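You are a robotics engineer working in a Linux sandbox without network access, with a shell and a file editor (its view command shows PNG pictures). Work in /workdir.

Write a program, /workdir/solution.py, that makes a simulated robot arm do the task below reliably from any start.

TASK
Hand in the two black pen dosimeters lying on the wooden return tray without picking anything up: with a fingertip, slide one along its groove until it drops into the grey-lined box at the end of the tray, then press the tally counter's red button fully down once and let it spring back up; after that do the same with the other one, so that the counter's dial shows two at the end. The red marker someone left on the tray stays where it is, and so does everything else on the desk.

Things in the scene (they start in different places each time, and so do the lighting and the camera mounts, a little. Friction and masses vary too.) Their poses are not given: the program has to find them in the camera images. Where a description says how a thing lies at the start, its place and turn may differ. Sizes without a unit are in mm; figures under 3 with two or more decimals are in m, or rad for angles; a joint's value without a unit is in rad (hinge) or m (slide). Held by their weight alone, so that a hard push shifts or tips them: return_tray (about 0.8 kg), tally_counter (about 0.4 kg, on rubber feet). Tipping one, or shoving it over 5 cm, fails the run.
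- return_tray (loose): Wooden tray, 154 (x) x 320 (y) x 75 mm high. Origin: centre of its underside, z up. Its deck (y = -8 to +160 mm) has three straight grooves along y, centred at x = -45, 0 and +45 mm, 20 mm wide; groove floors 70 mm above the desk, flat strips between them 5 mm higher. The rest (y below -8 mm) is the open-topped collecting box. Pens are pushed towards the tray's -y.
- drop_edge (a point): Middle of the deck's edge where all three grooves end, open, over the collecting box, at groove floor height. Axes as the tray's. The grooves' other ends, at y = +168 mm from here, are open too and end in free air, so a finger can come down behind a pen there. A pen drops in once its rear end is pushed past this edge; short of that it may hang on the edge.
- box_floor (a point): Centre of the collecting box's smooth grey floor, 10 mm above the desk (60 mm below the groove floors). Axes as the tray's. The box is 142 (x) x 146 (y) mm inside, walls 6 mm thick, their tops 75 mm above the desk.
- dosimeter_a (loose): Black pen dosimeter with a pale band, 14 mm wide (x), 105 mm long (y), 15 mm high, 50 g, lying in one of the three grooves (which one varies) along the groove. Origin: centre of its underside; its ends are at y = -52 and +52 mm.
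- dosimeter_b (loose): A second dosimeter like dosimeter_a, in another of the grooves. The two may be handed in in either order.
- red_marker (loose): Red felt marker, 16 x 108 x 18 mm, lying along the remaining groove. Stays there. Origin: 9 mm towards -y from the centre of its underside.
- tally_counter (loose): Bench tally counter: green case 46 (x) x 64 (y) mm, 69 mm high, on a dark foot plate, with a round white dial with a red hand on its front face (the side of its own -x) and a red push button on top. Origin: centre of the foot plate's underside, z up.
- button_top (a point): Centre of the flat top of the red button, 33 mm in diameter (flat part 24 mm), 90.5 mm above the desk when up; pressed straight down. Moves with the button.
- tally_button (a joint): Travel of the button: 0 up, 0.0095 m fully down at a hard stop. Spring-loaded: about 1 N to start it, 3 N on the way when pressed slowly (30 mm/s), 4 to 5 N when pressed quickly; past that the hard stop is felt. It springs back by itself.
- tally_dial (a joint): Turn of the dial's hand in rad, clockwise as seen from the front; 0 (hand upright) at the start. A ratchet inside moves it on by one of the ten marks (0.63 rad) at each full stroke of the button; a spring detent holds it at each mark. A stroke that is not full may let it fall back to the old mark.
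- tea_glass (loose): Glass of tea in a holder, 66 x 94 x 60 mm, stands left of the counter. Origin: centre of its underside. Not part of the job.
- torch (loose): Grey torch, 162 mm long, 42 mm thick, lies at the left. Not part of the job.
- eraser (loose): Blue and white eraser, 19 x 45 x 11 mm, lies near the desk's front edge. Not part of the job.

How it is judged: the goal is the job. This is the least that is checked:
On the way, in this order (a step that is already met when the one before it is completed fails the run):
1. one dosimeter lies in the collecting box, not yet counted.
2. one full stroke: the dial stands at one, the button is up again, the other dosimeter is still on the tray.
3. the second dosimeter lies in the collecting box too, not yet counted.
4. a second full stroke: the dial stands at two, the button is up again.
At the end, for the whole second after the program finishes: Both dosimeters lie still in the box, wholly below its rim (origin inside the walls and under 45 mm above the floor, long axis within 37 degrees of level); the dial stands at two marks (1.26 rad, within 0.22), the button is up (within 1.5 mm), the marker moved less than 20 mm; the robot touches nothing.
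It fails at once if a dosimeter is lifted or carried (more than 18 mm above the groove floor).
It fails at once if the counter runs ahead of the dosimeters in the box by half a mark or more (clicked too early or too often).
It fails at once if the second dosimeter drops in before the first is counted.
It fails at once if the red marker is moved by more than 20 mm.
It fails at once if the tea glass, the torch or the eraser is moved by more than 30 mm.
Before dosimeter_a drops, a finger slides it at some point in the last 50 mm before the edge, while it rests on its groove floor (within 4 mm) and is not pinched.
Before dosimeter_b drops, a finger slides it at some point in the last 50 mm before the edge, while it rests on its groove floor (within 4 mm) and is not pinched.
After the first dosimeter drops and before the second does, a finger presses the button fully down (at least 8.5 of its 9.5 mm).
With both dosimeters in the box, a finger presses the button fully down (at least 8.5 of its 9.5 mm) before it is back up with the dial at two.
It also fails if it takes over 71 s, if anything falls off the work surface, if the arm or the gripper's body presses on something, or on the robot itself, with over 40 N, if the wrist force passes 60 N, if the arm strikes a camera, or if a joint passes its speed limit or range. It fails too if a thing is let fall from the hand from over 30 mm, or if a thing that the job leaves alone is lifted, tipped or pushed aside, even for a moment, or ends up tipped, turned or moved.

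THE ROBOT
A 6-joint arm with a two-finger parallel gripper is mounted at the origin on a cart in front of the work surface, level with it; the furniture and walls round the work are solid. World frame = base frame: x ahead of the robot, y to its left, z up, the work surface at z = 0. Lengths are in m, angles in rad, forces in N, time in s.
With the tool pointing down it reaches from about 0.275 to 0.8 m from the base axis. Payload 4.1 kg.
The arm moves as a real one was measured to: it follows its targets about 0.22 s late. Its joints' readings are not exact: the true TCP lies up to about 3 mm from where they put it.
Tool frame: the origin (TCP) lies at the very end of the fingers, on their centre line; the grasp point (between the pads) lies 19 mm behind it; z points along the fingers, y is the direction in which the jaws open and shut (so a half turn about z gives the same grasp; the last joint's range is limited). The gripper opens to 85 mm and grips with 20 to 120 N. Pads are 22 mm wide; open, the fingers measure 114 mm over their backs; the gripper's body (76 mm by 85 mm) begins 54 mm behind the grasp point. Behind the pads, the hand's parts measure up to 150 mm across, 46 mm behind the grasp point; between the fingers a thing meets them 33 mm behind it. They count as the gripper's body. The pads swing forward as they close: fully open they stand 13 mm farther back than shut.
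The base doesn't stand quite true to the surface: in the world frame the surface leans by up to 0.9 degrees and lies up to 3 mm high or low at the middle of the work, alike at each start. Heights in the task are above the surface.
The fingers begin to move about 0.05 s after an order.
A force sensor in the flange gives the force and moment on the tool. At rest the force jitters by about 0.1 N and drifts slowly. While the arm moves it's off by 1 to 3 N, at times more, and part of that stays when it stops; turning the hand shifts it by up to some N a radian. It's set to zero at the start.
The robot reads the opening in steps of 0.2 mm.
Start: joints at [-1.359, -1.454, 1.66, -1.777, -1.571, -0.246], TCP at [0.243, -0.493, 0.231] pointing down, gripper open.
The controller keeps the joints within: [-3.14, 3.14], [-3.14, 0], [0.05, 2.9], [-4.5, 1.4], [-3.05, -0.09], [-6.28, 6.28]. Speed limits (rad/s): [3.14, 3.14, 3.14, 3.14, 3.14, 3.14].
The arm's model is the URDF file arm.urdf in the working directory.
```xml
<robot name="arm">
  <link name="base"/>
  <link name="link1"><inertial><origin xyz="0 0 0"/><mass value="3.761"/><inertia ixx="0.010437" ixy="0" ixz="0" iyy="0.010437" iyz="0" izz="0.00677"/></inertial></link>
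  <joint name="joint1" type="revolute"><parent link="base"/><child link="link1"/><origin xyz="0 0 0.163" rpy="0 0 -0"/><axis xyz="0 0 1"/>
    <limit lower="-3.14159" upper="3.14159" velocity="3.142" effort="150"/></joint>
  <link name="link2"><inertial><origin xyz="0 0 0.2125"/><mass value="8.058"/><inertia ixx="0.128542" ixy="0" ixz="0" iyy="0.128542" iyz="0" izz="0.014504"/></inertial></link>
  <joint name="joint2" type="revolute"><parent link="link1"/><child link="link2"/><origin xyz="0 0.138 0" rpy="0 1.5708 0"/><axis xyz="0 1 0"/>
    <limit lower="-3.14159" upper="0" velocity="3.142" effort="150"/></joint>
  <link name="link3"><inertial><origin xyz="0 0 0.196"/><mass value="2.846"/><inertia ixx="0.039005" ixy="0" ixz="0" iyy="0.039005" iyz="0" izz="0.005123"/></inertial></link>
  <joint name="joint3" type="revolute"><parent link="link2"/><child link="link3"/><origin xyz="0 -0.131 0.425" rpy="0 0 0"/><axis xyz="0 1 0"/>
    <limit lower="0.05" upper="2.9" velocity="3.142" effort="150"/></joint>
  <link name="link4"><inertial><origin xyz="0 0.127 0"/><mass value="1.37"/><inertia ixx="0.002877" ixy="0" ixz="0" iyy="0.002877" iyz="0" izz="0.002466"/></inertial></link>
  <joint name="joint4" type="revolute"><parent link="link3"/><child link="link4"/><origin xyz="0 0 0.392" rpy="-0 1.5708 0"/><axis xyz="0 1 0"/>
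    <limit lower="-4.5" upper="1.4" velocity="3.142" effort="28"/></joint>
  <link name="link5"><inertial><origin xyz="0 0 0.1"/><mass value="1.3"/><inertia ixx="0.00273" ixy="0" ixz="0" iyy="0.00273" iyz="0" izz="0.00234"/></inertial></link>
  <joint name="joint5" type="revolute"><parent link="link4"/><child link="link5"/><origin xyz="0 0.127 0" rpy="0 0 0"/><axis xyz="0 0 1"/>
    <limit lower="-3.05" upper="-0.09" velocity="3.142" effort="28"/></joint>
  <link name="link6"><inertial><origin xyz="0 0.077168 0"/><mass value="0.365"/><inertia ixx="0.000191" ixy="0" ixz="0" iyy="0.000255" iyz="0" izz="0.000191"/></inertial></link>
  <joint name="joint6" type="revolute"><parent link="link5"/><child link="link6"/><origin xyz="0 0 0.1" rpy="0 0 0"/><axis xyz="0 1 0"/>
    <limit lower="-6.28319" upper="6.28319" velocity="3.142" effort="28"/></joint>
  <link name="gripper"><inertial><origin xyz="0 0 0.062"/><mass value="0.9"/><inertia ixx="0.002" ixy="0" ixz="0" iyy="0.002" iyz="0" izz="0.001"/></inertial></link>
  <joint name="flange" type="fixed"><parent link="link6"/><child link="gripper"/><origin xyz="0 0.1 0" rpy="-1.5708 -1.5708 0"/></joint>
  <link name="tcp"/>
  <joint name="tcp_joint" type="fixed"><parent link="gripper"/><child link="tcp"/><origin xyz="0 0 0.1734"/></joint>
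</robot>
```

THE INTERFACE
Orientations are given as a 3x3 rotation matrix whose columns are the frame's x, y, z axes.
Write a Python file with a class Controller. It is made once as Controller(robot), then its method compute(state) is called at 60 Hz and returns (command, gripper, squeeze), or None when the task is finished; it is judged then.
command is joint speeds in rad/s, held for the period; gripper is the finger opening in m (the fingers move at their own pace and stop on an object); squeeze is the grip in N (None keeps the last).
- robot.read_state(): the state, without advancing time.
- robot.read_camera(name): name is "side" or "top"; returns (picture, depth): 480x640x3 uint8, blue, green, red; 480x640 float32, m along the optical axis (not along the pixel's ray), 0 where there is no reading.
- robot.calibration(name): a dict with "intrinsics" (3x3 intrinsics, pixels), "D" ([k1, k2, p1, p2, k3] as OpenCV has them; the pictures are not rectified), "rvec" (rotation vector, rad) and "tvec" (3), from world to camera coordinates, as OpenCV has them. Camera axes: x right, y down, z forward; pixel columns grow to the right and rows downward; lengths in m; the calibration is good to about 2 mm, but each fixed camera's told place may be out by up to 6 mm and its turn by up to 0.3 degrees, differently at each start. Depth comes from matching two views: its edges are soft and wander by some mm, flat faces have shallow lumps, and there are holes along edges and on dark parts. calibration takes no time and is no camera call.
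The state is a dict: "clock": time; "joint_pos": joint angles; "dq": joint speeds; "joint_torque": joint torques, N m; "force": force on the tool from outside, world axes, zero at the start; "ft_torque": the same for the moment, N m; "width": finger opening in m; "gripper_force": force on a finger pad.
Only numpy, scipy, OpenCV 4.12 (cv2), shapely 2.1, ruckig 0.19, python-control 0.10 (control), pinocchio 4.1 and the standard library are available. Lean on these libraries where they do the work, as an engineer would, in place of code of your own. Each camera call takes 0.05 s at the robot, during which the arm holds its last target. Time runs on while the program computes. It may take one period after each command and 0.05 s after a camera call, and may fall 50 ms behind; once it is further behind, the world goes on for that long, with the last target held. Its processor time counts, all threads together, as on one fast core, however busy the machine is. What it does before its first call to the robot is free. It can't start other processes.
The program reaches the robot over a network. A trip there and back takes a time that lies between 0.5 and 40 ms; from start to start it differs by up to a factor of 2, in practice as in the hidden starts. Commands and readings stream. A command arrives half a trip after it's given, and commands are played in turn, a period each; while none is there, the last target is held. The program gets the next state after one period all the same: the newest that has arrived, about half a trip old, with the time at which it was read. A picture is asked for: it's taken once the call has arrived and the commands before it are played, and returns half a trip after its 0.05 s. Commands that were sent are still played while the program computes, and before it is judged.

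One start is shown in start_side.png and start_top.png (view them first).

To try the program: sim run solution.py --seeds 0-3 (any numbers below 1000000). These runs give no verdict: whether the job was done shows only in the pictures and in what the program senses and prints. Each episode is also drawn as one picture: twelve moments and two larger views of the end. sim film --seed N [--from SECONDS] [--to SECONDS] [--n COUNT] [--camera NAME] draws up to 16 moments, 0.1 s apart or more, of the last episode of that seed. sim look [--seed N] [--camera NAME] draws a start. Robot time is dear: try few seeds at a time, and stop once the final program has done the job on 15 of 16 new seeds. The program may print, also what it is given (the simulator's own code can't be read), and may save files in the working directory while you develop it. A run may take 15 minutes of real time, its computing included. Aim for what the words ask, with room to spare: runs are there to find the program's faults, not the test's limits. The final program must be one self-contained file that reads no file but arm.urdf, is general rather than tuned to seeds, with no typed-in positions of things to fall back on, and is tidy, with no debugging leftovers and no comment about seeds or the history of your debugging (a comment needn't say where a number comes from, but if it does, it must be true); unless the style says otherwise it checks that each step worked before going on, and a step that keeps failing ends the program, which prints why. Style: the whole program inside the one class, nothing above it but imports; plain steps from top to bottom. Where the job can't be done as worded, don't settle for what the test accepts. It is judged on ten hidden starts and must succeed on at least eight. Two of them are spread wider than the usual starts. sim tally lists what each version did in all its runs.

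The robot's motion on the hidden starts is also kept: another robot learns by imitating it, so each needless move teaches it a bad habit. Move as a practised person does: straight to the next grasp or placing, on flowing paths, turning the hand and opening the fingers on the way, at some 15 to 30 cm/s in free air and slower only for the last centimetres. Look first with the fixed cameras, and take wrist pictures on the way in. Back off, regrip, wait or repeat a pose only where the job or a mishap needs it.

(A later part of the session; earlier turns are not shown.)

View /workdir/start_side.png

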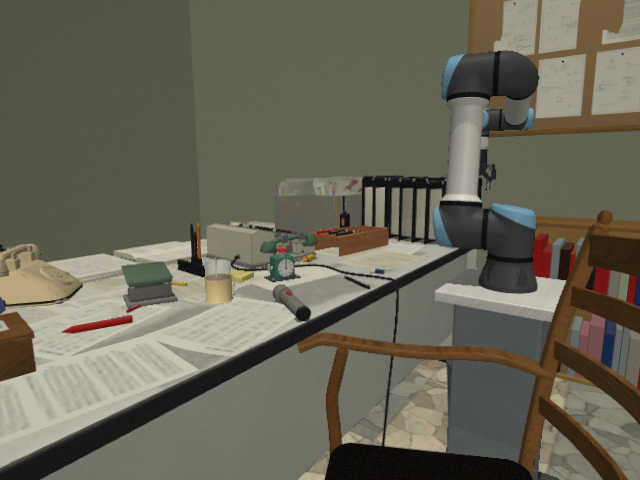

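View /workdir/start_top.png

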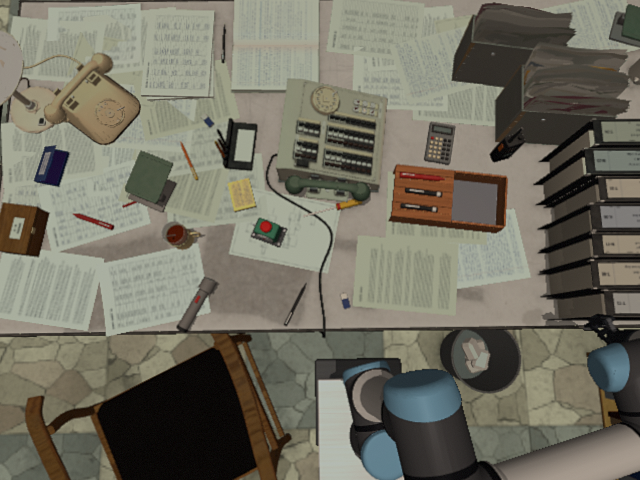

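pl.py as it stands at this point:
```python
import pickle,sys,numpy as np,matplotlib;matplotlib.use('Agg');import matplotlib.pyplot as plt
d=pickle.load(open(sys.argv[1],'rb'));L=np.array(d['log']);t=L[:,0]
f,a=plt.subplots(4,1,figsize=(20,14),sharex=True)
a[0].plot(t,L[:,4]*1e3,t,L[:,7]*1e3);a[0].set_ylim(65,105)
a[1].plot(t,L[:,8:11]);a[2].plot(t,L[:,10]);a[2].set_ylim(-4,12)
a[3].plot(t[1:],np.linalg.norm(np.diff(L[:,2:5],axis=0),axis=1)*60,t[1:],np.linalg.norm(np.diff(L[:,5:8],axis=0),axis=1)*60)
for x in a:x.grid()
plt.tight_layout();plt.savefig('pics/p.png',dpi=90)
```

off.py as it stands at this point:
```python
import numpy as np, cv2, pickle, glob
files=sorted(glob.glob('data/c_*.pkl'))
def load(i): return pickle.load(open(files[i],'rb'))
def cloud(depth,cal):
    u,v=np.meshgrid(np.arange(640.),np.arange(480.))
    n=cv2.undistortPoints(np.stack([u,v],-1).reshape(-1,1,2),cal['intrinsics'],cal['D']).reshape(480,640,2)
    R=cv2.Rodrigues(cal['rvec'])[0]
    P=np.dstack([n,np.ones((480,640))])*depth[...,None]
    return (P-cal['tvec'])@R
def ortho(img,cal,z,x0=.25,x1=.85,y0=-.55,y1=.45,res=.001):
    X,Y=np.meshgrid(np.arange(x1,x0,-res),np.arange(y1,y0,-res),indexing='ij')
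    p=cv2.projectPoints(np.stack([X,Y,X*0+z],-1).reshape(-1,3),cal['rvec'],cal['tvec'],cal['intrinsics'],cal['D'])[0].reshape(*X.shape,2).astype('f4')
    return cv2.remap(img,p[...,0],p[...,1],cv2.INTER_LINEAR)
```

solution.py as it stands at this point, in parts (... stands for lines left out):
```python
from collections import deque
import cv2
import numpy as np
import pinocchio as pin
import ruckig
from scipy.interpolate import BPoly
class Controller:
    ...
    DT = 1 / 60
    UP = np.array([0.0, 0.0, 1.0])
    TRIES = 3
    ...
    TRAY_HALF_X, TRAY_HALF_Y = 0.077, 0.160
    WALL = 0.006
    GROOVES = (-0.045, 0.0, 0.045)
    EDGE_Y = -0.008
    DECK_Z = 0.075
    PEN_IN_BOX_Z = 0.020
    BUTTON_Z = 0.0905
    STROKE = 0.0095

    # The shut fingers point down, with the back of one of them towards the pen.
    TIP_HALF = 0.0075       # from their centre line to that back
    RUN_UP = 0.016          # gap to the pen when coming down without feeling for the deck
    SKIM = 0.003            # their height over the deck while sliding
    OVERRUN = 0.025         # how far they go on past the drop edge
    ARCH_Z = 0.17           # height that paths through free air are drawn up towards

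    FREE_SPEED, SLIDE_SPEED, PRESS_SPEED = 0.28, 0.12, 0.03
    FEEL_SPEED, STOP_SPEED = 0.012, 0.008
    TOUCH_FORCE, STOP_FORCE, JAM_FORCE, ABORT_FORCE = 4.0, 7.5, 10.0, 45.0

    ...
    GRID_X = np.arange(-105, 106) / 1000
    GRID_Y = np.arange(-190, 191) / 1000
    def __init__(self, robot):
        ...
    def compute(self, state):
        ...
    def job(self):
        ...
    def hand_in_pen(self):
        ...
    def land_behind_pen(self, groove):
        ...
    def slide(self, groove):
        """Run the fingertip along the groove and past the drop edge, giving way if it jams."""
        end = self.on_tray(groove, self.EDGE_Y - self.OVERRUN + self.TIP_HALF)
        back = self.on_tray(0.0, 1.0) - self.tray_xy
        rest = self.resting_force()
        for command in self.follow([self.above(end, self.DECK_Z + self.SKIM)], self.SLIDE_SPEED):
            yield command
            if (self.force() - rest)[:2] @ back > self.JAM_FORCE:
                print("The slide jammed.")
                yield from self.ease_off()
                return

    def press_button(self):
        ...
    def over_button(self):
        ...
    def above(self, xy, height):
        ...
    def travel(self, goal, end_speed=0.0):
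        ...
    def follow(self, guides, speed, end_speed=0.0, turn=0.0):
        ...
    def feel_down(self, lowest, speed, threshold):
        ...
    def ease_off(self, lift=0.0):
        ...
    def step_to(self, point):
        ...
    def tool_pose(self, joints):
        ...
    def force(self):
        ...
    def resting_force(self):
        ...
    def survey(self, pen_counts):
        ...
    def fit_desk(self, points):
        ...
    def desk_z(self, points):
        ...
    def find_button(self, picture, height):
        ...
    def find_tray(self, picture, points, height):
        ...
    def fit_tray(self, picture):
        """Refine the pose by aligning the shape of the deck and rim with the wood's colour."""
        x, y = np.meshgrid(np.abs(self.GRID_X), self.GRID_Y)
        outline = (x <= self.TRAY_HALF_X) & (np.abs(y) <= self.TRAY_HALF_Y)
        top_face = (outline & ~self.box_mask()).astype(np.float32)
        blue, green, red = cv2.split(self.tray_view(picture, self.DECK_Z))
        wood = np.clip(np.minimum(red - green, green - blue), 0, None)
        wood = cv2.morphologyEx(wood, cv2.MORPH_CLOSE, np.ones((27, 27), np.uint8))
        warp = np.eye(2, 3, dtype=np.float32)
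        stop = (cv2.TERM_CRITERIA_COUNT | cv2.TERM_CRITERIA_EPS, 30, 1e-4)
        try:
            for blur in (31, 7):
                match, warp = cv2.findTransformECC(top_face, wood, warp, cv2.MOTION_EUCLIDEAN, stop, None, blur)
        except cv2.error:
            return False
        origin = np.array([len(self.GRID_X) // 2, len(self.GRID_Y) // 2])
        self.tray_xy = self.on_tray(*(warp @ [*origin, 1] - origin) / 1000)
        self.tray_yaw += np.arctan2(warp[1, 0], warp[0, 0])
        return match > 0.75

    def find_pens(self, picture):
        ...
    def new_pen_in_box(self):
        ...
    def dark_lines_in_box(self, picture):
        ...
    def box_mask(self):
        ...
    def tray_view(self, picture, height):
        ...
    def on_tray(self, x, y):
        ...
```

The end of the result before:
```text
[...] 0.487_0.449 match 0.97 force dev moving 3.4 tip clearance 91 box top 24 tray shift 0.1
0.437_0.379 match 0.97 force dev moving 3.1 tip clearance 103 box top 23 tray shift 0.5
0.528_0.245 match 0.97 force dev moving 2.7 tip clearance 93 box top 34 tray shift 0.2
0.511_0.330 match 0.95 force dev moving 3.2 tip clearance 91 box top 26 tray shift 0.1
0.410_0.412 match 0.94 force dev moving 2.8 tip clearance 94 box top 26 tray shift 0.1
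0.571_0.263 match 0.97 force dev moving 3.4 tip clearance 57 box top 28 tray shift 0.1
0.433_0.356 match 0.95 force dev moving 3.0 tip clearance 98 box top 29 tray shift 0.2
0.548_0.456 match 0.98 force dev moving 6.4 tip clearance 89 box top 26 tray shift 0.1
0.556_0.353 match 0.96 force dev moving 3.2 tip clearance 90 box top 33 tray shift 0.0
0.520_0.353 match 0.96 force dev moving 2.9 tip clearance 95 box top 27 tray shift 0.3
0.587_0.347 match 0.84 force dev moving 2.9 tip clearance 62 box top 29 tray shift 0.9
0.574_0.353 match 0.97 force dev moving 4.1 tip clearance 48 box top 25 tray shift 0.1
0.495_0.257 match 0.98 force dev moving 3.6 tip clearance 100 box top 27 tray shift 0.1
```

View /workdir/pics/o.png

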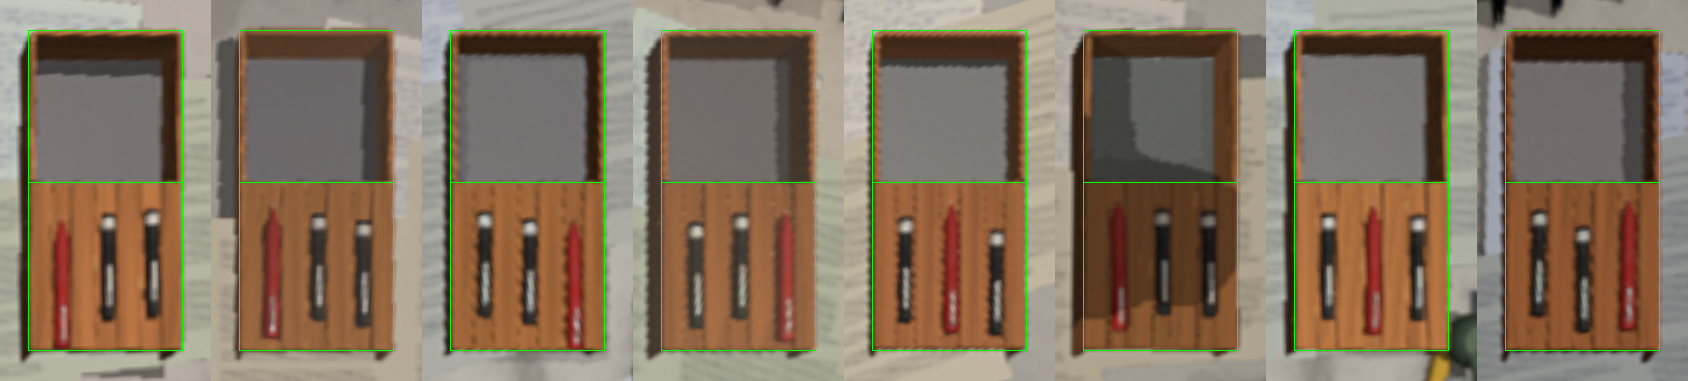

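```bash
cd /workdir; python3 pl.py data/r_0.548_0.456.pkl
```

View /workdir/pics/p.png

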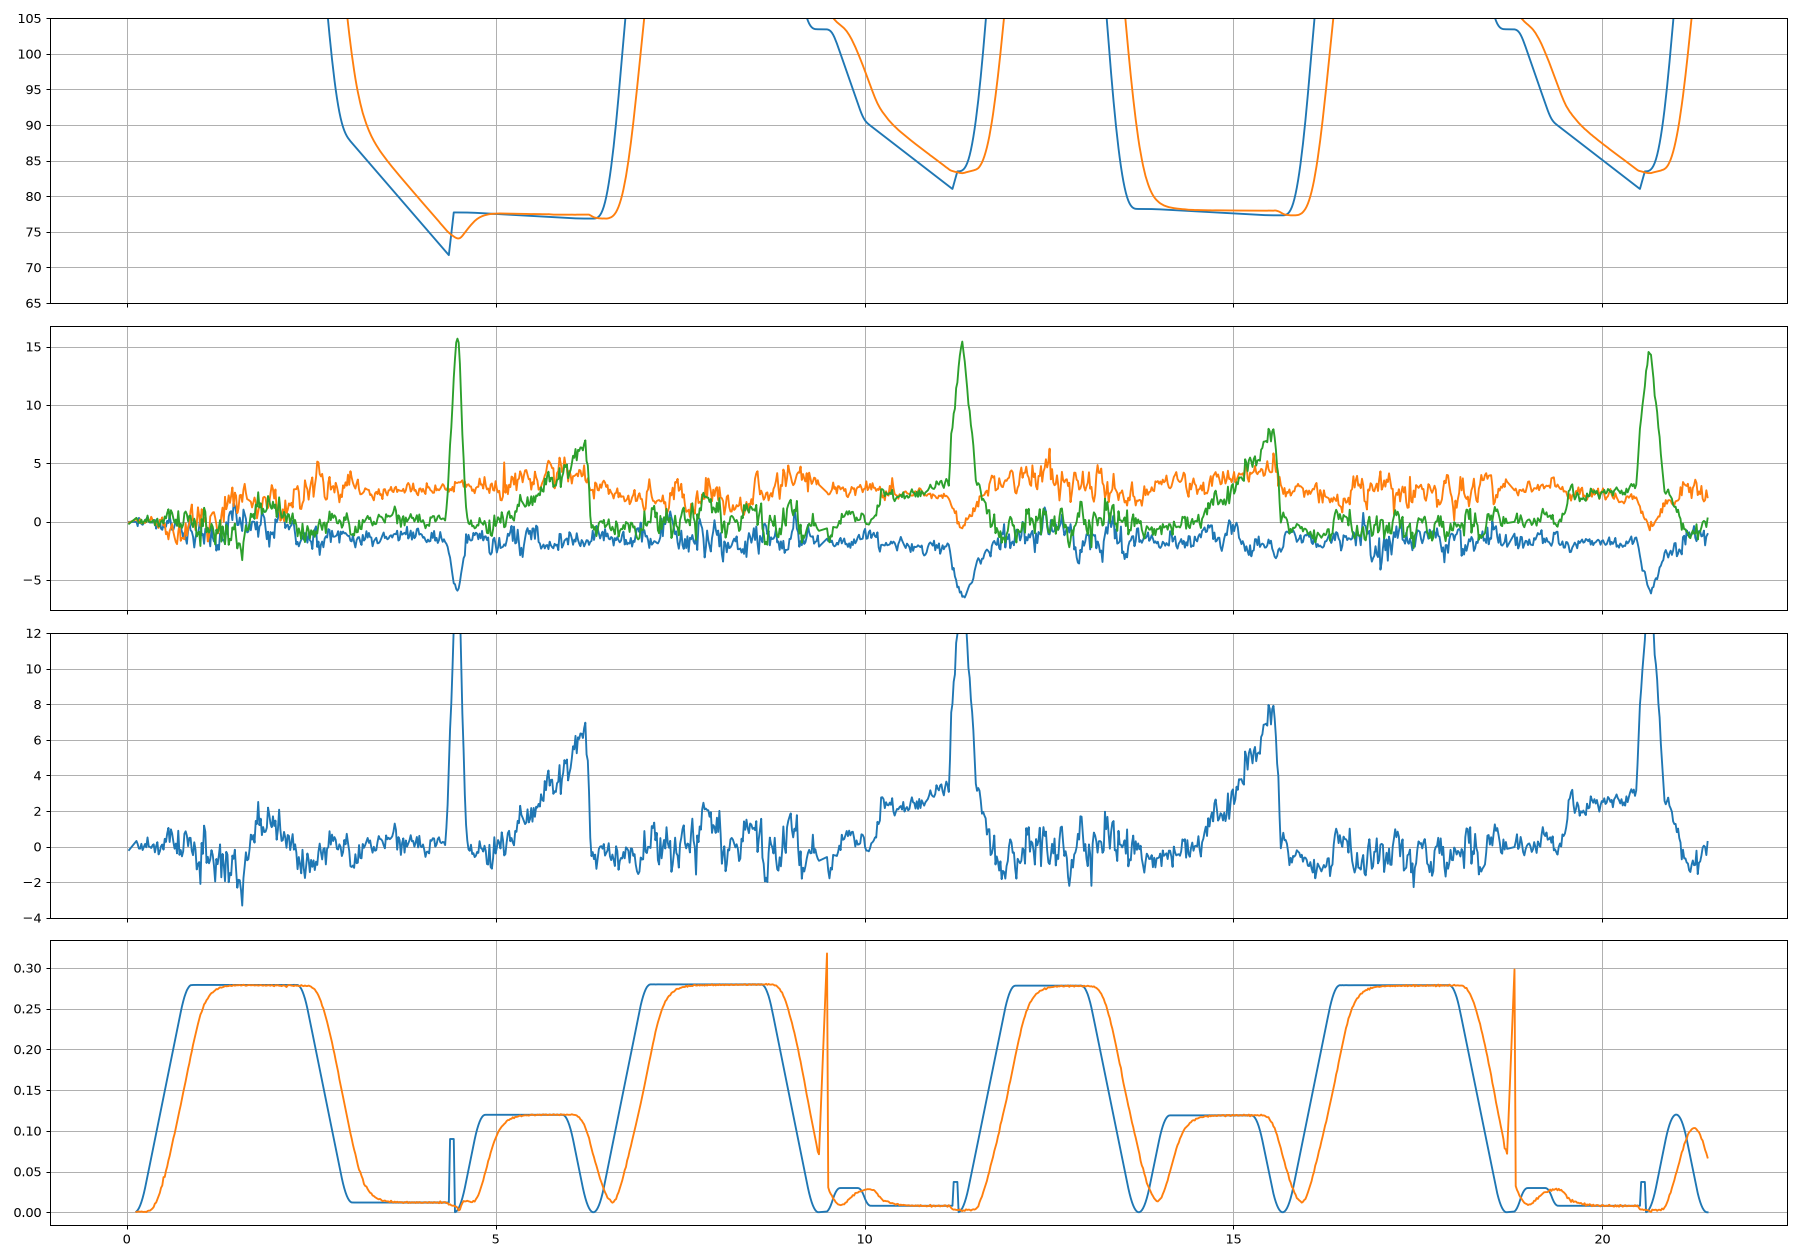

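```bash
cd /workdir; cat > an2.py <<'E'
from off import *
import os,sys,matplotlib;matplotlib.use('Agg');import matplotlib.pyplot as plt
from scipy.ndimage import uniform_filter1d
D=[pickle.load(open(f,'rb')) for f in sorted(glob.glob('data/r_*'),key=os.path.getmtime)]
B=[]
for d in D:
    L=np.array(d['log']);i=len(L)-200+np.argmax(L[-200:,10]);B.append(L[i-6,5:8])
B=np.array(B);pl=np.linalg.lstsq(np.c_[B[:,:2],np.ones(len(B))],B[:,2]-.081,rcond=None)[0];print(pl*1e3)
f,A=plt.subplots(2,1,figsize=(16,12))
for d in D[-int(sys.argv[1]):]:
    L=np.array(d['log']);a=L[:,5:8];xy,yaw=d['tray'];y=(a[:,:2]-xy)@[-np.sin(yaw),np.cos(yaw)];h=(a[:,2]-a[:,:2]@pl[:2]-pl[2]-.075)*1e3
    k=np.flatnonzero((h<8)&(y<.145)&(y>-.04)&(np.gradient(y)<-.0002))
    for s in np.split(k,np.flatnonzero(np.diff(k)>10)+1):
        if len(s)<40: continue
        F=uniform_filter1d(L[s,10]-np.median(L[:,10]),7);l,=A[0].plot(y[s]*1e3,F);A[1].plot(y[s]*1e3,h[s],c=l.get_color())
        print(xy.round(3),'h %.1f -> %.1f  Fmax %.1f'%(h[s[10]],h[s[-1]],F.max()))
for a in A:a.grid()
plt.tight_layout();plt.savefig('pics/p.png',dpi=80)
E
python3 an2.py 15
```

View /workdir/pics/p.png

```text
[11.9061076   4.54017522 -5.77649499]
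[ 0.496 -0.097] h 2.9 -> 3.5  Fmax 1.1
[ 0.496 -0.097] h 2.9 -> 3.5  Fmax 0.9
[ 0.529 -0.257] h 2.3 -> 3.3  Fmax 0.8
[ 0.529 -0.257] h 2.3 -> 3.3  Fmax 0.7
[ 0.487 -0.186] h 2.2 -> 2.6  Fmax 1.0
[ 0.487 -0.186] h 2.4 -> 2.7  Fmax 1.7
[ 0.437 -0.014] h 2.0 -> 2.5  Fmax 0.3
[ 0.437 -0.014] h 2.3 -> 2.7  Fmax 1.9
[ 0.528 -0.246] h 3.7 -> 4.2  Fmax 0.8
[ 0.528 -0.246] h 3.8 -> 4.3  Fmax 1.3
[ 0.511 -0.239] h 1.2 -> 1.1  Fmax 0.6
[ 0.511 -0.239] h 1.2 -> 1.1  Fmax 0.8
[ 0.41  -0.261] h 5.5 -> 6.6  Fmax 0.8
[ 0.41  -0.261] h 6.4 -> 7.3  Fmax 0.9
[ 0.571 -0.219] h 1.3 -> 2.3  Fmax 1.1
[ 0.571 -0.219] h 1.5 -> 2.4  Fmax 0.4
[ 0.433 -0.256] h 3.7 -> 4.0  Fmax 1.7
[ 0.433 -0.256] h 3.6 -> 3.9  Fmax 1.9
[ 0.548 -0.102] h 2.5 -> 2.3  Fmax 6.1
[ 0.548 -0.102] h 2.5 -> 2.2  Fmax 7.2
[ 0.556 -0.281] h 2.7 -> 3.9  Fmax 0.7
[ 0.556 -0.281] h 3.0 -> 4.0  Fmax 1.9
[ 0.52  -0.155] h 3.3 -> 3.7  Fmax 0.8
[ 0.52  -0.155] h 2.9 -> 3.2  Fmax 1.9
[ 0.587 -0.219] h 3.4 -> 3.7  Fmax 0.9
[ 0.587 -0.219] h 3.4 -> 3.6  Fmax 2.2
[ 0.574 -0.112] h 2.9 -> 2.8  Fmax 2.3
[ 0.574 -0.112] h 3.1 -> 2.9  Fmax 2.1
[ 0.495 -0.285] h 2.4 -> 3.5  Fmax 0.8
[ 0.495 -0.285] h 2.4 -> 3.4  Fmax 1.0
```

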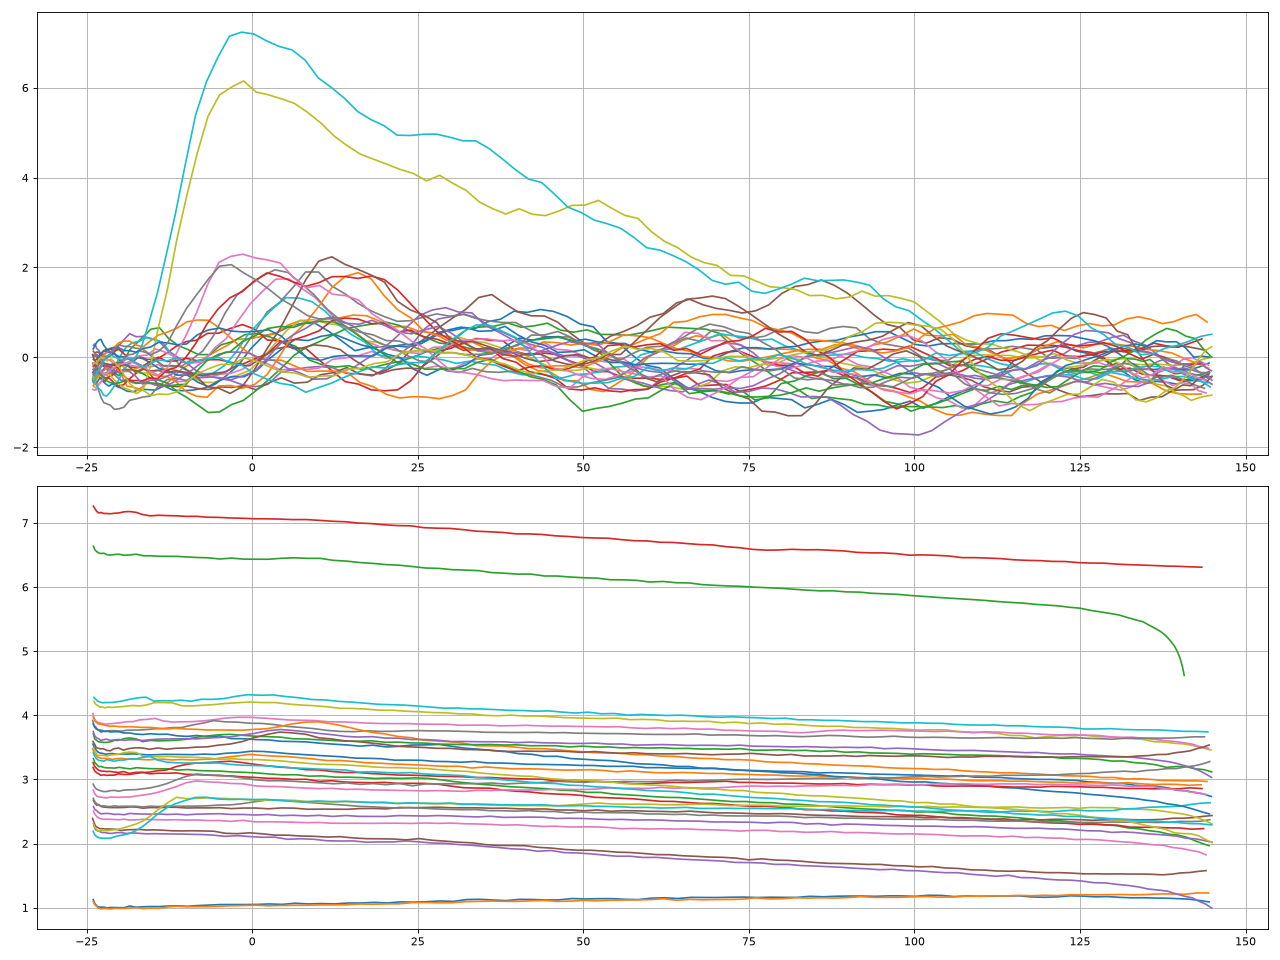

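```bash
cd /workdir; python3 - <<'E'
s=open('solution.py').read()
s=s.replace("""    OVERRUN = 0.025 ""","""    CLIMB = 0.001           # rise along the slide, so that the finger never bears down on the pen
    OVERRUN = 0.025 """)
s=s.replace("""        end = self.on_tray(groove, self.EDGE_Y - self.OVERRUN + self.TIP_HALF)
""","""        past_edge = self.on_tray(groove, self.EDGE_Y - self.OVERRUN + self.TIP_HALF)
        end = self.above(past_edge, self.DECK_Z + self.SKIM + self.CLIMB)
""").replace("self.follow([self.above(end, self.DECK_Z + self.SKIM)], self.SLIDE_SPEED)","self.follow([end], self.SLIDE_SPEED)").replace("match > 0.75","match > 0.65")
open('solution.py','w').write(s)
E
cat solution.py dev_tail.py > dev.py; sim run dev.py --seeds 103 | tail -9; python3 an2.py 1; sim run solution.py --seeds 200-207 | grep -v 'printed'
```

```text
    [ 0.548 -0.101] 10.4 [0.525 0.456] {-0.045: 0.125, 0.0: 0.133} [ 11.7   6.9 -14.6]
    feel 4.0 [476.5  37.9  74.7] dev 1.4
    box 1059
    feel 7.5 [525.6 455.7  83.5] dev -0.7
    box 877
    feel 7.5 [525.6 455.6  83.5] dev -0.7
    Done: both dosimeters are in the box and counted.
seed 103 drawn, picture: /workdir/pics/film_32_103.png
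1 run
[11.8658695   4.49643321 -5.7424507 ]
[ 0.548 -0.101] h 2.6 -> 3.3  Fmax 1.9
[ 0.548 -0.101] h 2.8 -> 3.3  Fmax 1.7
seed 200: ran (22.28 s, 0.06 s of it while the program computed)
  peaks (forces smoothed over 0.04 s; joint_speed as a share of its limit): {'wrist_N': 20.06, 'joint_speed': 0.19}
    Done: both dosimeters are in the box and counted.
seed 201: ran (21.83 s, 0.06 s of it while the program computed)
  peaks (forces smoothed over 0.04 s; joint_speed as a share of its limit): {'wrist_N': 18.11, 'joint_speed': 0.19}
    Done: both dosimeters are in the box and counted.
seed 202: ran (21.68 s, 0.05 s of it while the program computed)
  peaks (forces smoothed over 0.04 s; joint_speed as a share of its limit): {'wrist_N': 18.43, 'joint_speed': 0.23}
    Done: both dosimeters are in the box and counted.
seed 203: ran (25.34 s, 0.05 s of it while the program computed)
  peaks (forces smoothed over 0.04 s; joint_speed as a share of its limit): {'wrist_N': 16.2, 'joint_speed': 0.19}
    The fingertip came down beyond the deck's end: trying nearer the pen.
    Done: both dosimeters are in the box and counted.
seed 204: ran (20.72 s, 0.05 s of it while the program computed)
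  peaks (forces smoothed over 0.04 s; joint_speed as a share of its limit): {'wrist_N': 17.21, 'joint_speed': 0.2}
    Done: both dosimeters are in the box and counted.
seed 205: ran (21.95 s, 0.06 s of it while the program computed)
  peaks (forces smoothed over 0.04 s; joint_speed as a share of its limit): {'wrist_N': 19.21, 'joint_speed': 0.22}
    Done: both dosimeters are in the box and counted.
seed 206: ran (21.22 s, 0.05 s of it while the program computed)
  peaks (forces smoothed over 0.04 s; joint_speed as a share of its limit): {'wrist_N': 19.78, 'joint_speed': 0.18}
    Done: both dosimeters are in the box and counted.
seed 207: ran (23.57 s, 0.06 s of it while the program computed)
  peaks (forces smoothed over 0.04 s; joint_speed as a share of its limit): {'wrist_N': 20.56, 'joint_speed': 0.19}
    Done: both dosimeters are in the box and counted.
seed 200 drawn, picture: /workdir/pics/film_40_200.png
seed 201 drawn, picture: /workdir/pics/film_40_201.png
seed 202 drawn, picture: /workdir/pics/film_40_202.png
seed 203 drawn, picture: /workdir/pics/film_40_203.png
seed 204 drawn, picture: /workdir/pics/film_40_204.png
seed 205 drawn, picture: /workdir/pics/film_40_205.png
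seed 206 drawn, picture: /workdir/pics/film_40_206.png
seed 207 drawn, picture: /workdir/pics/film_40_207.png
8 run
```

```bash
cd /workdir; sim run solution.py --seeds 208-215 | grep -v 'printed\|drawn'; cat > fs.py <<'E'
import cv2,glob,numpy as np
for name,seeds in(('a',range(200,208)),('b',range(208,216))):
    T=[]
    for s in seeds:
        im=cv2.imread(glob.glob(f'pics/film_*_{s}.png')[0]);top=im[675:,:600];side=im[675:,600:]
        b,g,r=cv2.split(side[200:310,190:340].astype('f4'));m=((g>1.6*r)&(g>1.1*b)&(g>35)).astype('f4')
        _,_,_,(u,v)=cv2.minMaxLoc(cv2.GaussianBlur(m,(0,0),7));u+=192;v+=198
        t=np.hstack([cv2.resize(top[125:305,130:520],(620,286),interpolation=cv2.INTER_CUBIC),cv2.resize(side[v-26:v+26,u-26:u+26],(286,286),interpolation=cv2.INTER_CUBIC)])
        cv2.putText(t,str(s),(3,18),0,.7,(0,0,255),2);T.append(t)
    cv2.imwrite(f'pics/{name}.png',np.vstack([np.hstack(T[i:i+2]) for i in range(0,8,2)]))
E
python3 fs.py
```

View /workdir/pics/a.png

View /workdir/pics/b.png

```text
seed 208: ran (20.52 s, 0.05 s of it while the program computed)
  peaks (forces smoothed over 0.04 s; joint_speed as a share of its limit): {'wrist_N': 18.24, 'joint_speed': 0.19}
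    Done: both dosimeters are in the box and counted.
seed 209: ran (20.12 s, 0.05 s of it while the program computed)
  peaks (forces smoothed over 0.04 s; joint_speed as a share of its limit): {'wrist_N': 18.63, 'joint_speed': 0.19}
    Done: both dosimeters are in the box and counted.
seed 210: ran (23.41 s, 0.07 s of it while the program computed)
  peaks (forces smoothed over 0.04 s; joint_speed as a share of its limit): {'wrist_N': 17.19, 'joint_speed': 0.22}
    The fingertip came down on the pen: trying farther back.
    Done: both dosimeters are in the box and counted.
seed 211: ran (21.97 s, 0.05 s of it while the program computed)
  peaks (forces smoothed over 0.04 s; joint_speed as a share of its limit): {'wrist_N': 17.11, 'joint_speed': 0.2}
    Done: both dosimeters are in the box and counted.
seed 212: ran (20.77 s, 0.07 s of it while the program computed)
  peaks (forces smoothed over 0.04 s; joint_speed as a share of its limit): {'wrist_N': 16.01, 'joint_speed': 0.19}
    Done: both dosimeters are in the box and counted.
seed 213: ran (21.24 s, 0.05 s of it while the program computed)
  peaks (forces smoothed over 0.04 s; joint_speed as a share of its limit): {'wrist_N': 17.86, 'joint_speed': 0.2}
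    Done: both dosimeters are in the box and counted.
seed 214: ran (21.68 s, 0.05 s of it while the program computed)
  peaks (forces smoothed over 0.04 s; joint_speed as a share of its limit): {'wrist_N': 17.77, 'joint_speed': 0.21}
    Done: both dosimeters are in the box and counted.
seed 215: ran (22.94 s, 0.08 s of it while the program computed)
  peaks (forces smoothed over 0.04 s; joint_speed as a share of its limit): {'wrist_N': 15.61, 'joint_speed': 0.18}
    Done: both dosimeters are in the box and counted.
8 run
```

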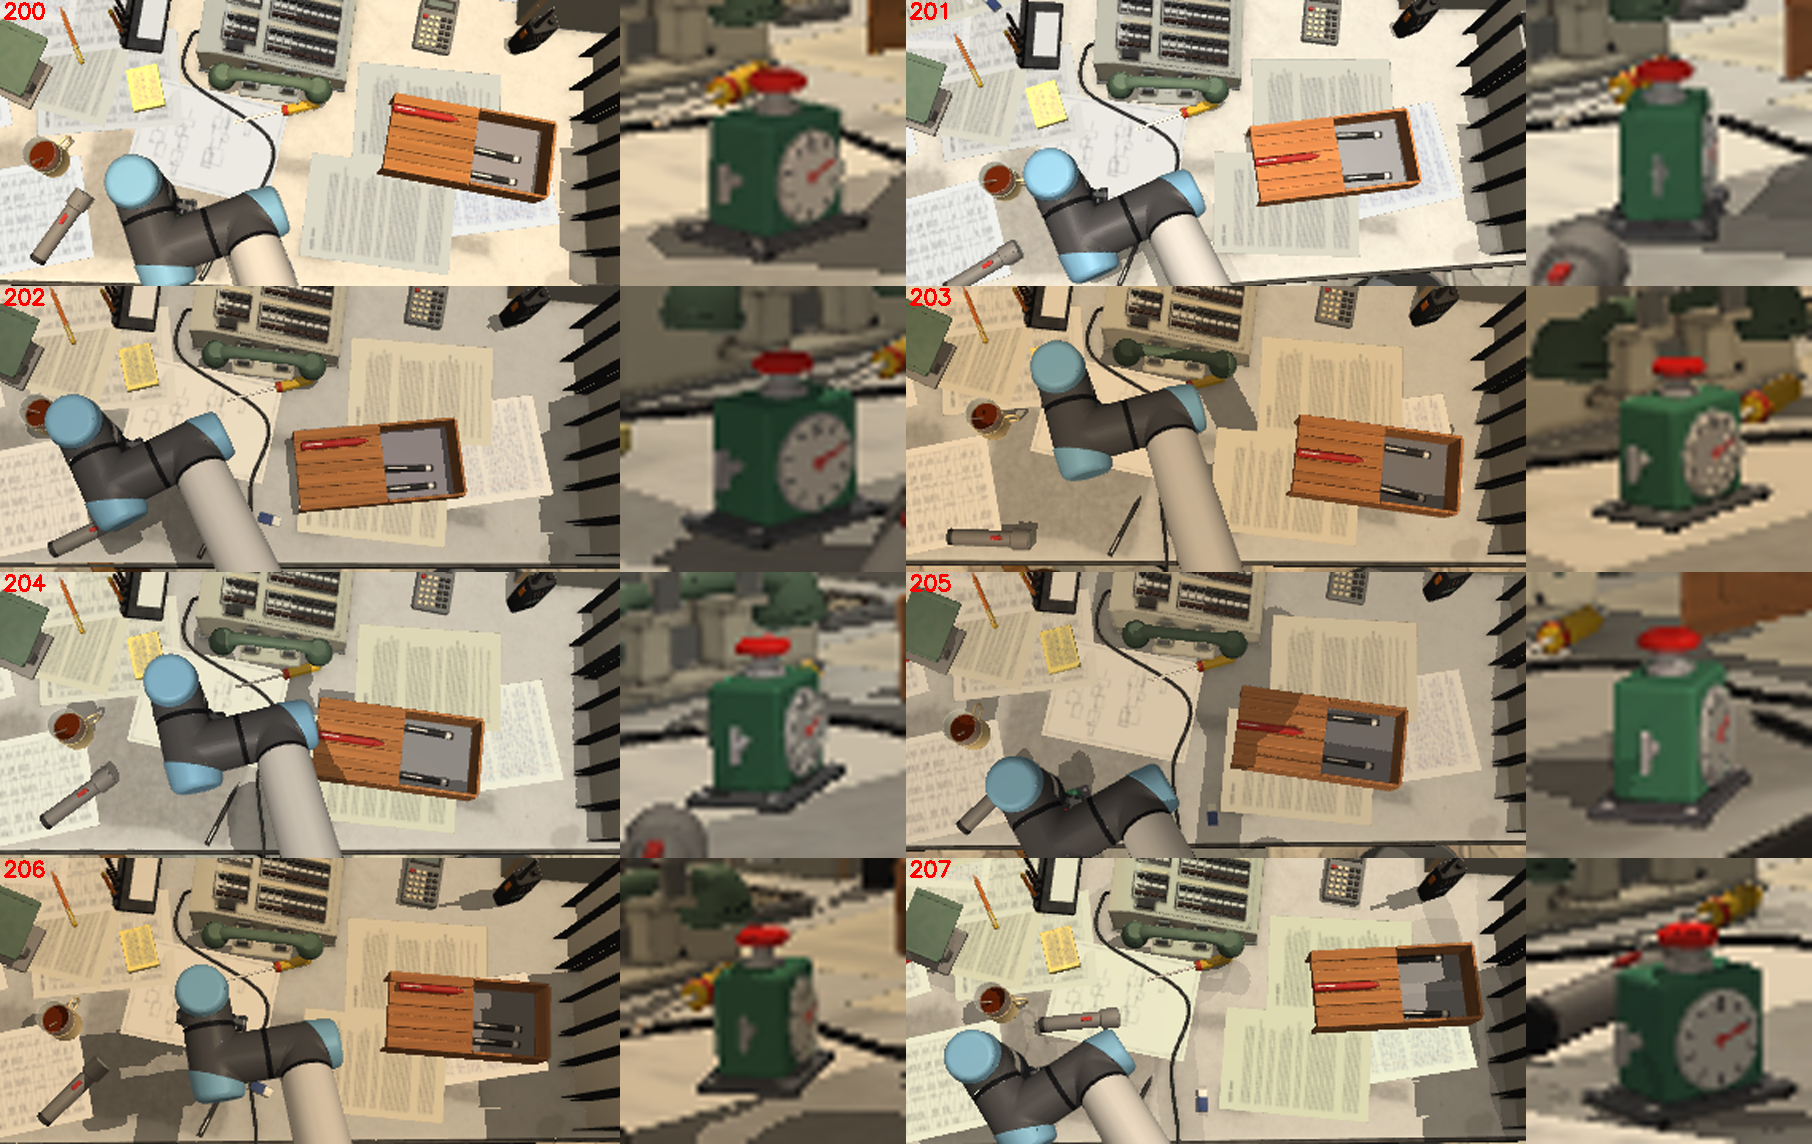

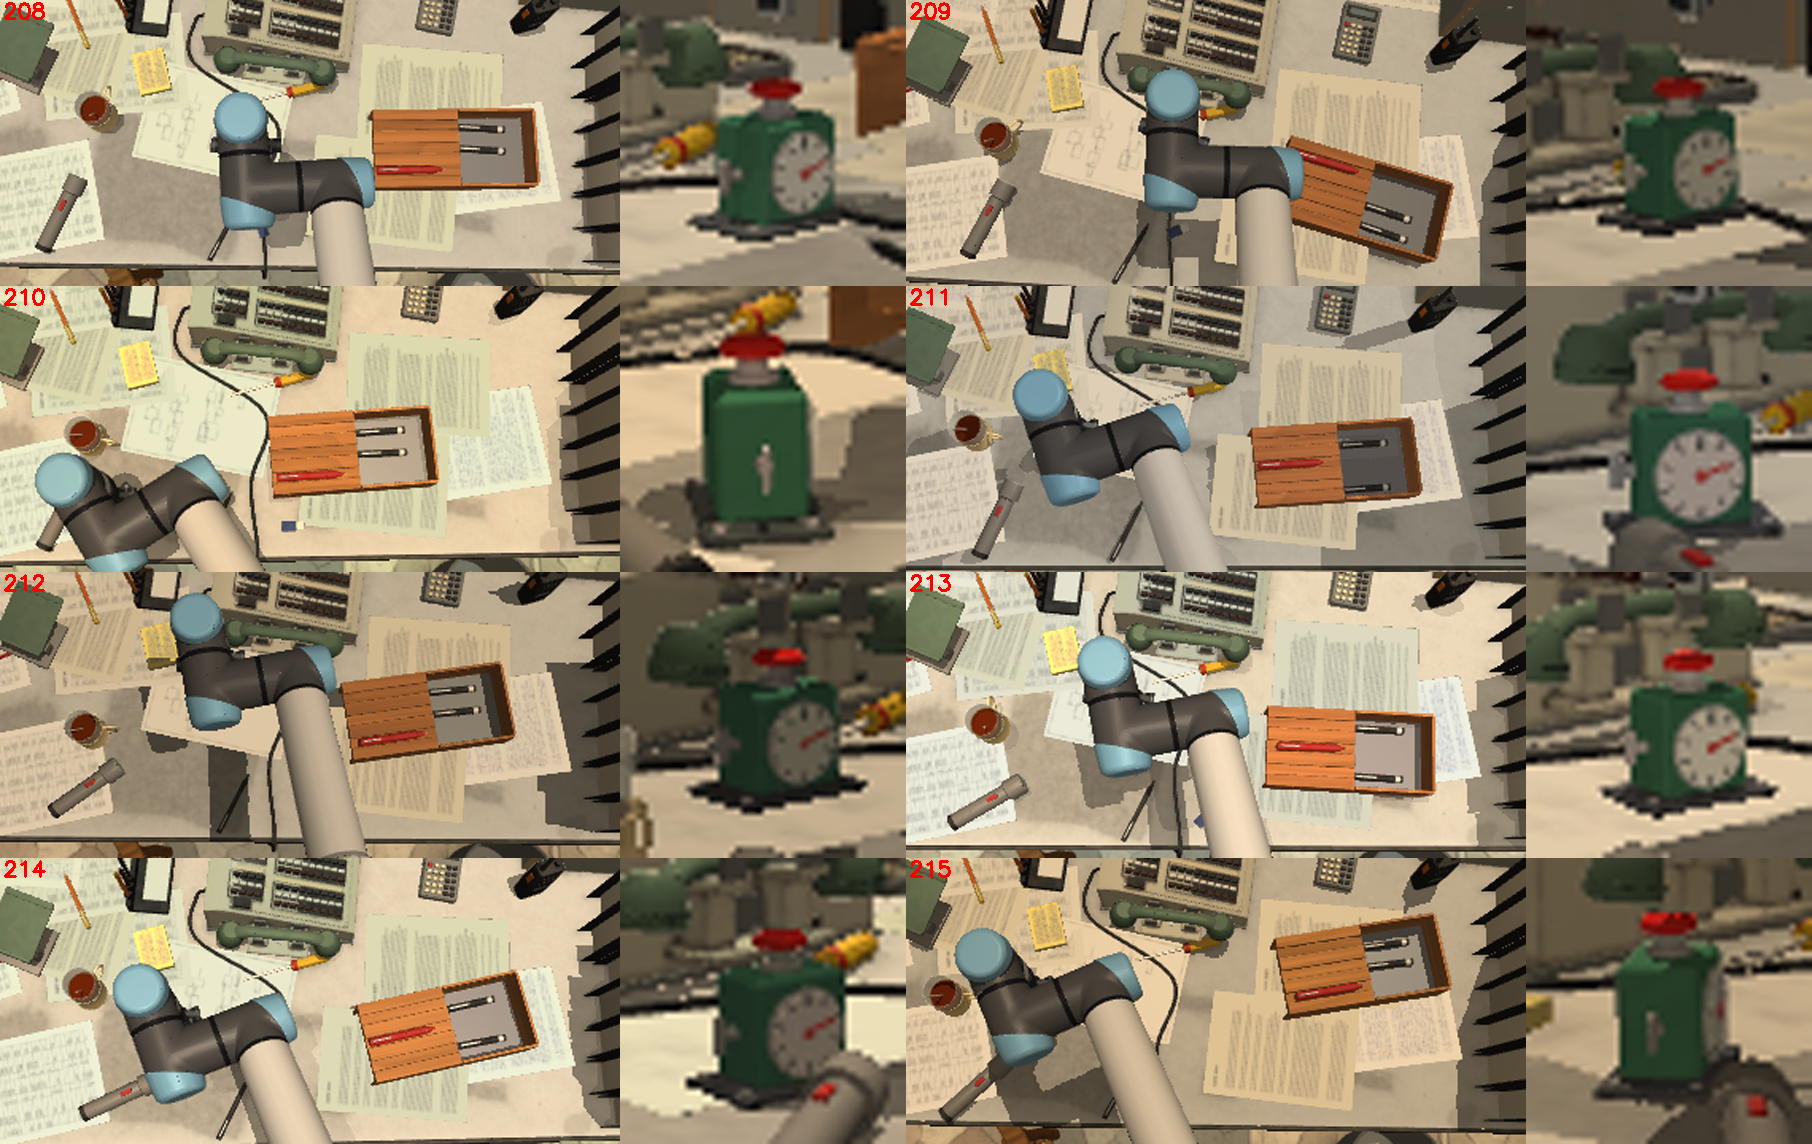

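```bash
cd /workdir; python3 -c "
import cv2,numpy as np
im=cv2.imread('pics/film_40_207.png')[675:,:600][165:250,375:505]
cv2.imwrite('pics/z.png',cv2.resize((255*(im/255.)**.6).astype('u1'),None,fx=8,fy=8,interpolation=cv2.INTER_CUBIC))"; sim tally | tail -15; sed -n 1,170p solution.py; grep -n -i 'seed\|dbg\|debug' solution.py
```

View /workdir/pics/z.png

```text
version 1, cap.py: 10 runs, on seeds 0-9; peak wrist force 0 N, highest fall 0 mm, largest shift of a thing to be left alone 0 mm
version 2, exp.py: 2 runs, on seeds 0-1; peak wrist force 61 N, highest fall 15 mm, largest shift of a thing to be left alone 150 mm
version 3, dev.py: 4 runs, on seeds 1-4; peak wrist force 22 N, highest fall 18 mm, largest shift of a thing to be left alone 0 mm
version 4, dev.py: 5 runs, on seeds 5-9; peak wrist force 19 N, highest fall 15 mm, largest shift of a thing to be left alone 1 mm
version 5, f1.py: 1 runs, on seeds 10; peak wrist force 16 N, highest fall 10 mm, largest shift of a thing to be left alone 0 mm
version 6, f2.py: 1 runs, on seeds 11; peak wrist force 21 N, highest fall 9 mm, largest shift of a thing to be left alone 0 mm
version 7, dev.py: 8 runs, on seeds 100-107; peak wrist force 21 N, highest fall 17 mm, largest shift of a thing to be left alone 0 mm
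version 8, dev.py: 1 runs, on seeds 103; peak wrist force 15 N, highest fall 11 mm, largest shift of a thing to be left alone 0 mm
version 9, solution.py as it stands: 16 runs, on seeds 200-215; peak wrist force 21 N, highest fall 16 mm, largest shift of a thing to be left alone 0 mm
from collections import deque

import cv2
import numpy as np
import pinocchio as pin
import ruckig
from scipy.interpolate import BPoly


class Controller:
    """Slides two dosimeters into the tray's box with shut fingers and counts each one.

    The top camera gives all places on the desk. Heights, which it does not give well enough,
    are felt: the deck's on coming down behind the first pen, the button's at its hard stop.
    Steps that move the arm are generators that yield one joint speed command a period.
    """

    DT = 1 / 60
    UP = np.array([0.0, 0.0, 1.0])
    TRIES = 3

    # The tray in its own frame, and the counter. Heights are above the desk.
    TRAY_HALF_X, TRAY_HALF_Y = 0.077, 0.160
    WALL = 0.006
    GROOVES = (-0.045, 0.0, 0.045)
    EDGE_Y = -0.008
    DECK_Z = 0.075
    PEN_IN_BOX_Z = 0.020
    BUTTON_Z = 0.0905
    STROKE = 0.0095

    # The shut fingers point down, with the back of one of them towards the pen.
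    TIP_HALF = 0.0075       # from their centre line to that back
    RUN_UP = 0.016          # gap to the pen when coming down without feeling for the deck
    SKIM = 0.003            # their height over the deck while sliding
    CLIMB = 0.001           # rise along the slide, so that the finger never bears down on the pen
    OVERRUN = 0.025         # how far they go on past the drop edge
    ARCH_Z = 0.17           # height that paths through free air are drawn up towards

    FREE_SPEED, SLIDE_SPEED, PRESS_SPEED = 0.28, 0.12, 0.03
    FEEL_SPEED, STOP_SPEED = 0.012, 0.008
    TOUCH_FORCE, STOP_FORCE, JAM_FORCE, ABORT_FORCE = 4.0, 7.5, 10.0, 45.0

    # The tray is redrawn as from straight above on this grid, 1 mm a pixel.
    GRID_X = np.arange(-105, 106) / 1000
    GRID_Y = np.arange(-190, 191) / 1000

    def __init__(self, robot):
        self.model = pin.buildModelFromUrdf("arm.urdf")
        self.data = self.model.createData()
        self.tcp = self.model.getFrameId("tcp")
        self.forces = deque(maxlen=24)
        self.steps = self.job()

        self.robot = robot
        self.camera = robot.calibration("top")
        pixels = np.dstack(np.meshgrid(np.arange(640.0), np.arange(480.0))).reshape(-1, 1, 2)
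        flat = cv2.undistortPoints(pixels, self.camera["intrinsics"], self.camera["D"])
        turn = cv2.Rodrigues(np.asarray(self.camera["rvec"]))[0]
        self.rays = np.dstack([flat.reshape(480, 640, 2), np.ones((480, 640))]) @ turn
        self.eye = -turn.T @ np.ravel(self.camera["tvec"])

    def compute(self, state):
        self.joints = np.array(state["joint_pos"])
        self.forces.append(np.array(state["force"]))
        try:
            if np.linalg.norm(self.force()) > self.ABORT_FORCE:
                raise RuntimeError("the hand ran into something")
            return next(self.steps), 0.0, 25.0
        except StopIteration:
            print("Done: both dosimeters are in the box and counted.")
        except RuntimeError as reason:
            print(f"Stopped: {reason}.")
        return None

    # ------------------------------------------------------------------ the job

    def job(self):
        self.target_joints = self.joints
        start = self.tool_pose(self.joints)
        self.home = self.target = start.translation
        self.yaw = np.arctan2(start.rotation[1, 0], start.rotation[0, 0])

        self.survey(pen_counts=(2,))
        for _ in range(2):
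            yield from self.hand_in_pen()
            yield from self.press_button()
        yield from self.follow([self.target + 0.05 * self.UP], self.FREE_SPEED)

    def hand_in_pen(self):
        """Slide the pen with the most room behind it into the box; end over the button."""
        groove = min(self.pens, key=self.pens.get)
        others = len(self.pens) - 1
        for _ in range(self.TRIES):
            if self.deck_felt:
                behind = self.on_tray(groove, self.pens[groove] + self.TIP_HALF + self.RUN_UP)
                yield from self.travel(self.above(behind, self.DECK_Z + self.SKIM))
            else:
                yield from self.land_behind_pen(groove)
            yield from self.slide(groove)
            yield from self.travel(self.over_button())
            if self.new_pen_in_box():
                del self.pens[groove]
                return

            print("No new dosimeter is seen in the box: taking the arm out of the view.")
            yield from self.travel(self.home)
            self.survey(pen_counts=(others, others + 1))
            if groove not in self.pens:
                yield from self.travel(self.over_button())
                return
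        raise RuntimeError("a dosimeter keeps staying on the deck")

    def land_behind_pen(self, groove):
        """Touch the deck between the pen and the groove's open end, then rise to sliding height.

        A touch well off the expected height may be on the pen, or the finger's back on the deck's
        end, so it is believed only if the touch before it, a little way along, was as high.
        """
        y = (self.pens[groove] + self.TRAY_HALF_Y) / 2 + self.TIP_HALF
        last_excess = np.nan
        for _ in range(self.TRIES):
            deck = self.above(self.on_tray(groove, y), self.DECK_Z)
            yield from self.travel(deck + 0.014 * self.UP, self.FEEL_SPEED)
            touch = yield from self.feel_down(deck[2] - 0.009, self.FEEL_SPEED, self.TOUCH_FORCE)
            excess = np.nan if touch is None else touch[2] - deck[2]
            if abs(excess) < 0.0035 or abs(excess - last_excess) < 0.0015:
                self.datum = touch - self.DECK_Z * self.UP
                self.deck_felt = True
                yield from self.ease_off(self.SKIM)
                return
            if excess > 0:
                print("The fingertip came down on the pen: trying farther back.")
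                y += 0.009
            else:
                print("The fingertip came down beyond the deck's end: trying nearer the pen.")
                y -= 0.009
            last_excess = excess
            yield from self.ease_off()
            yield from self.follow([np.r_[self.target[:2], deck[2] + 0.016]], self.SLIDE_SPEED)
        raise RuntimeError("the deck was not felt behind the dosimeter")

    def slide(self, groove):
        """Run the fingertip along the groove and past the drop edge, giving way if it jams."""
        past_edge = self.on_tray(groove, self.EDGE_Y - self.OVERRUN + self.TIP_HALF)
        end = self.above(past_edge, self.DECK_Z + self.SKIM + self.CLIMB)
        back = self.on_tray(0.0, 1.0) - self.tray_xy
        rest = self.resting_force()
        for command in self.follow([end], self.SLIDE_SPEED):
            yield command
            if (self.force() - rest)[:2] @ back > self.JAM_FORCE:
                print("The slide jammed.")
                yield from self.ease_off()
                return

    def press_button(self):
        """Press once, down to the hard stop. The move that follows lets the button back up."""
        bottom = self.above(self.button, self.BUTTON_Z - self.STROKE)
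        yield from self.follow([bottom + 0.006 * self.UP], self.PRESS_SPEED, self.STOP_SPEED)
        stop = yield from self.feel_down(bottom[2] - 0.010, self.STOP_SPEED, self.STOP_FORCE)
        yield from self.ease_off()
        if stop is None or abs(stop[2] - bottom[2]) > 0.0075:
            yield from self.follow([self.over_button()], self.SLIDE_SPEED)
            raise RuntimeError("the button's hard stop was not felt where it should be, "
                               "and pressing again might count twice")

    def over_button(self):
        return self.above(self.button, self.BUTTON_Z + 0.010)

    def above(self, xy, height):
```

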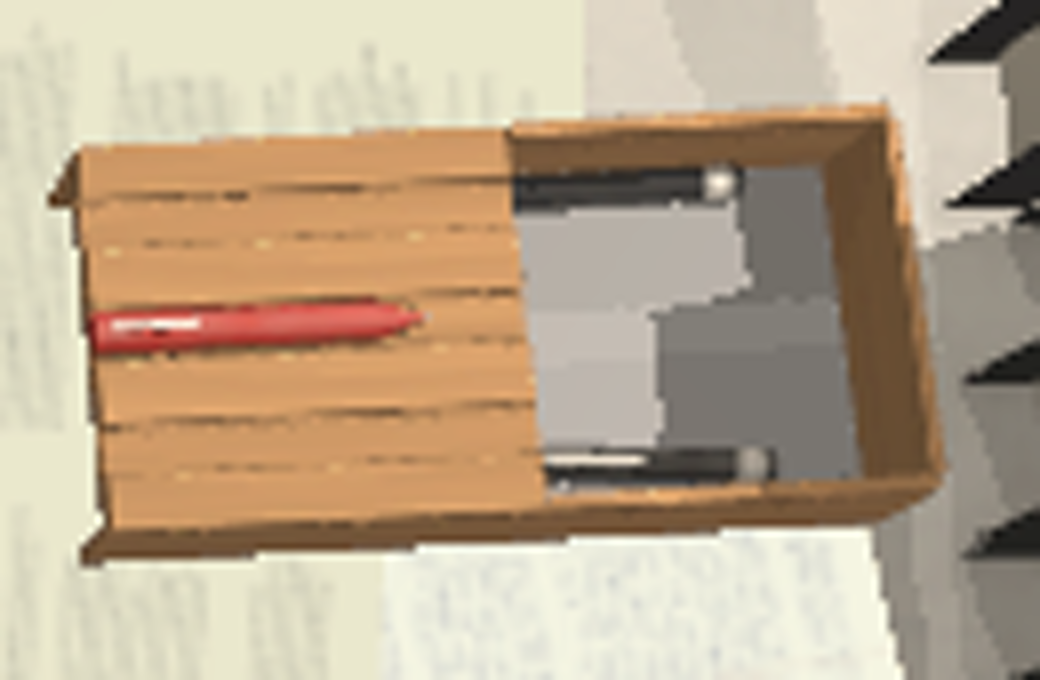

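```bash
cd /workdir; mkdir -p scratch; mv an.py an2.py cap.py dev.py dev_tail.py e1.py exp.py exp_tail.py f1.py f2.py fault_tail.py fs.py off.py pl.py sheet.py t1.py t2.py data scratch/; rm -rf __pycache__; ls; sim tally | tail -1
```

```text
arm.urdf
pics
scratch
solution.py
start_side.png
start_top.png
version 9, solution.py as it stands: 16 runs, on seeds 200-215; peak wrist force 21 N, highest fall 16 mm, largest shift of a thing to be left alone 0 mm
```

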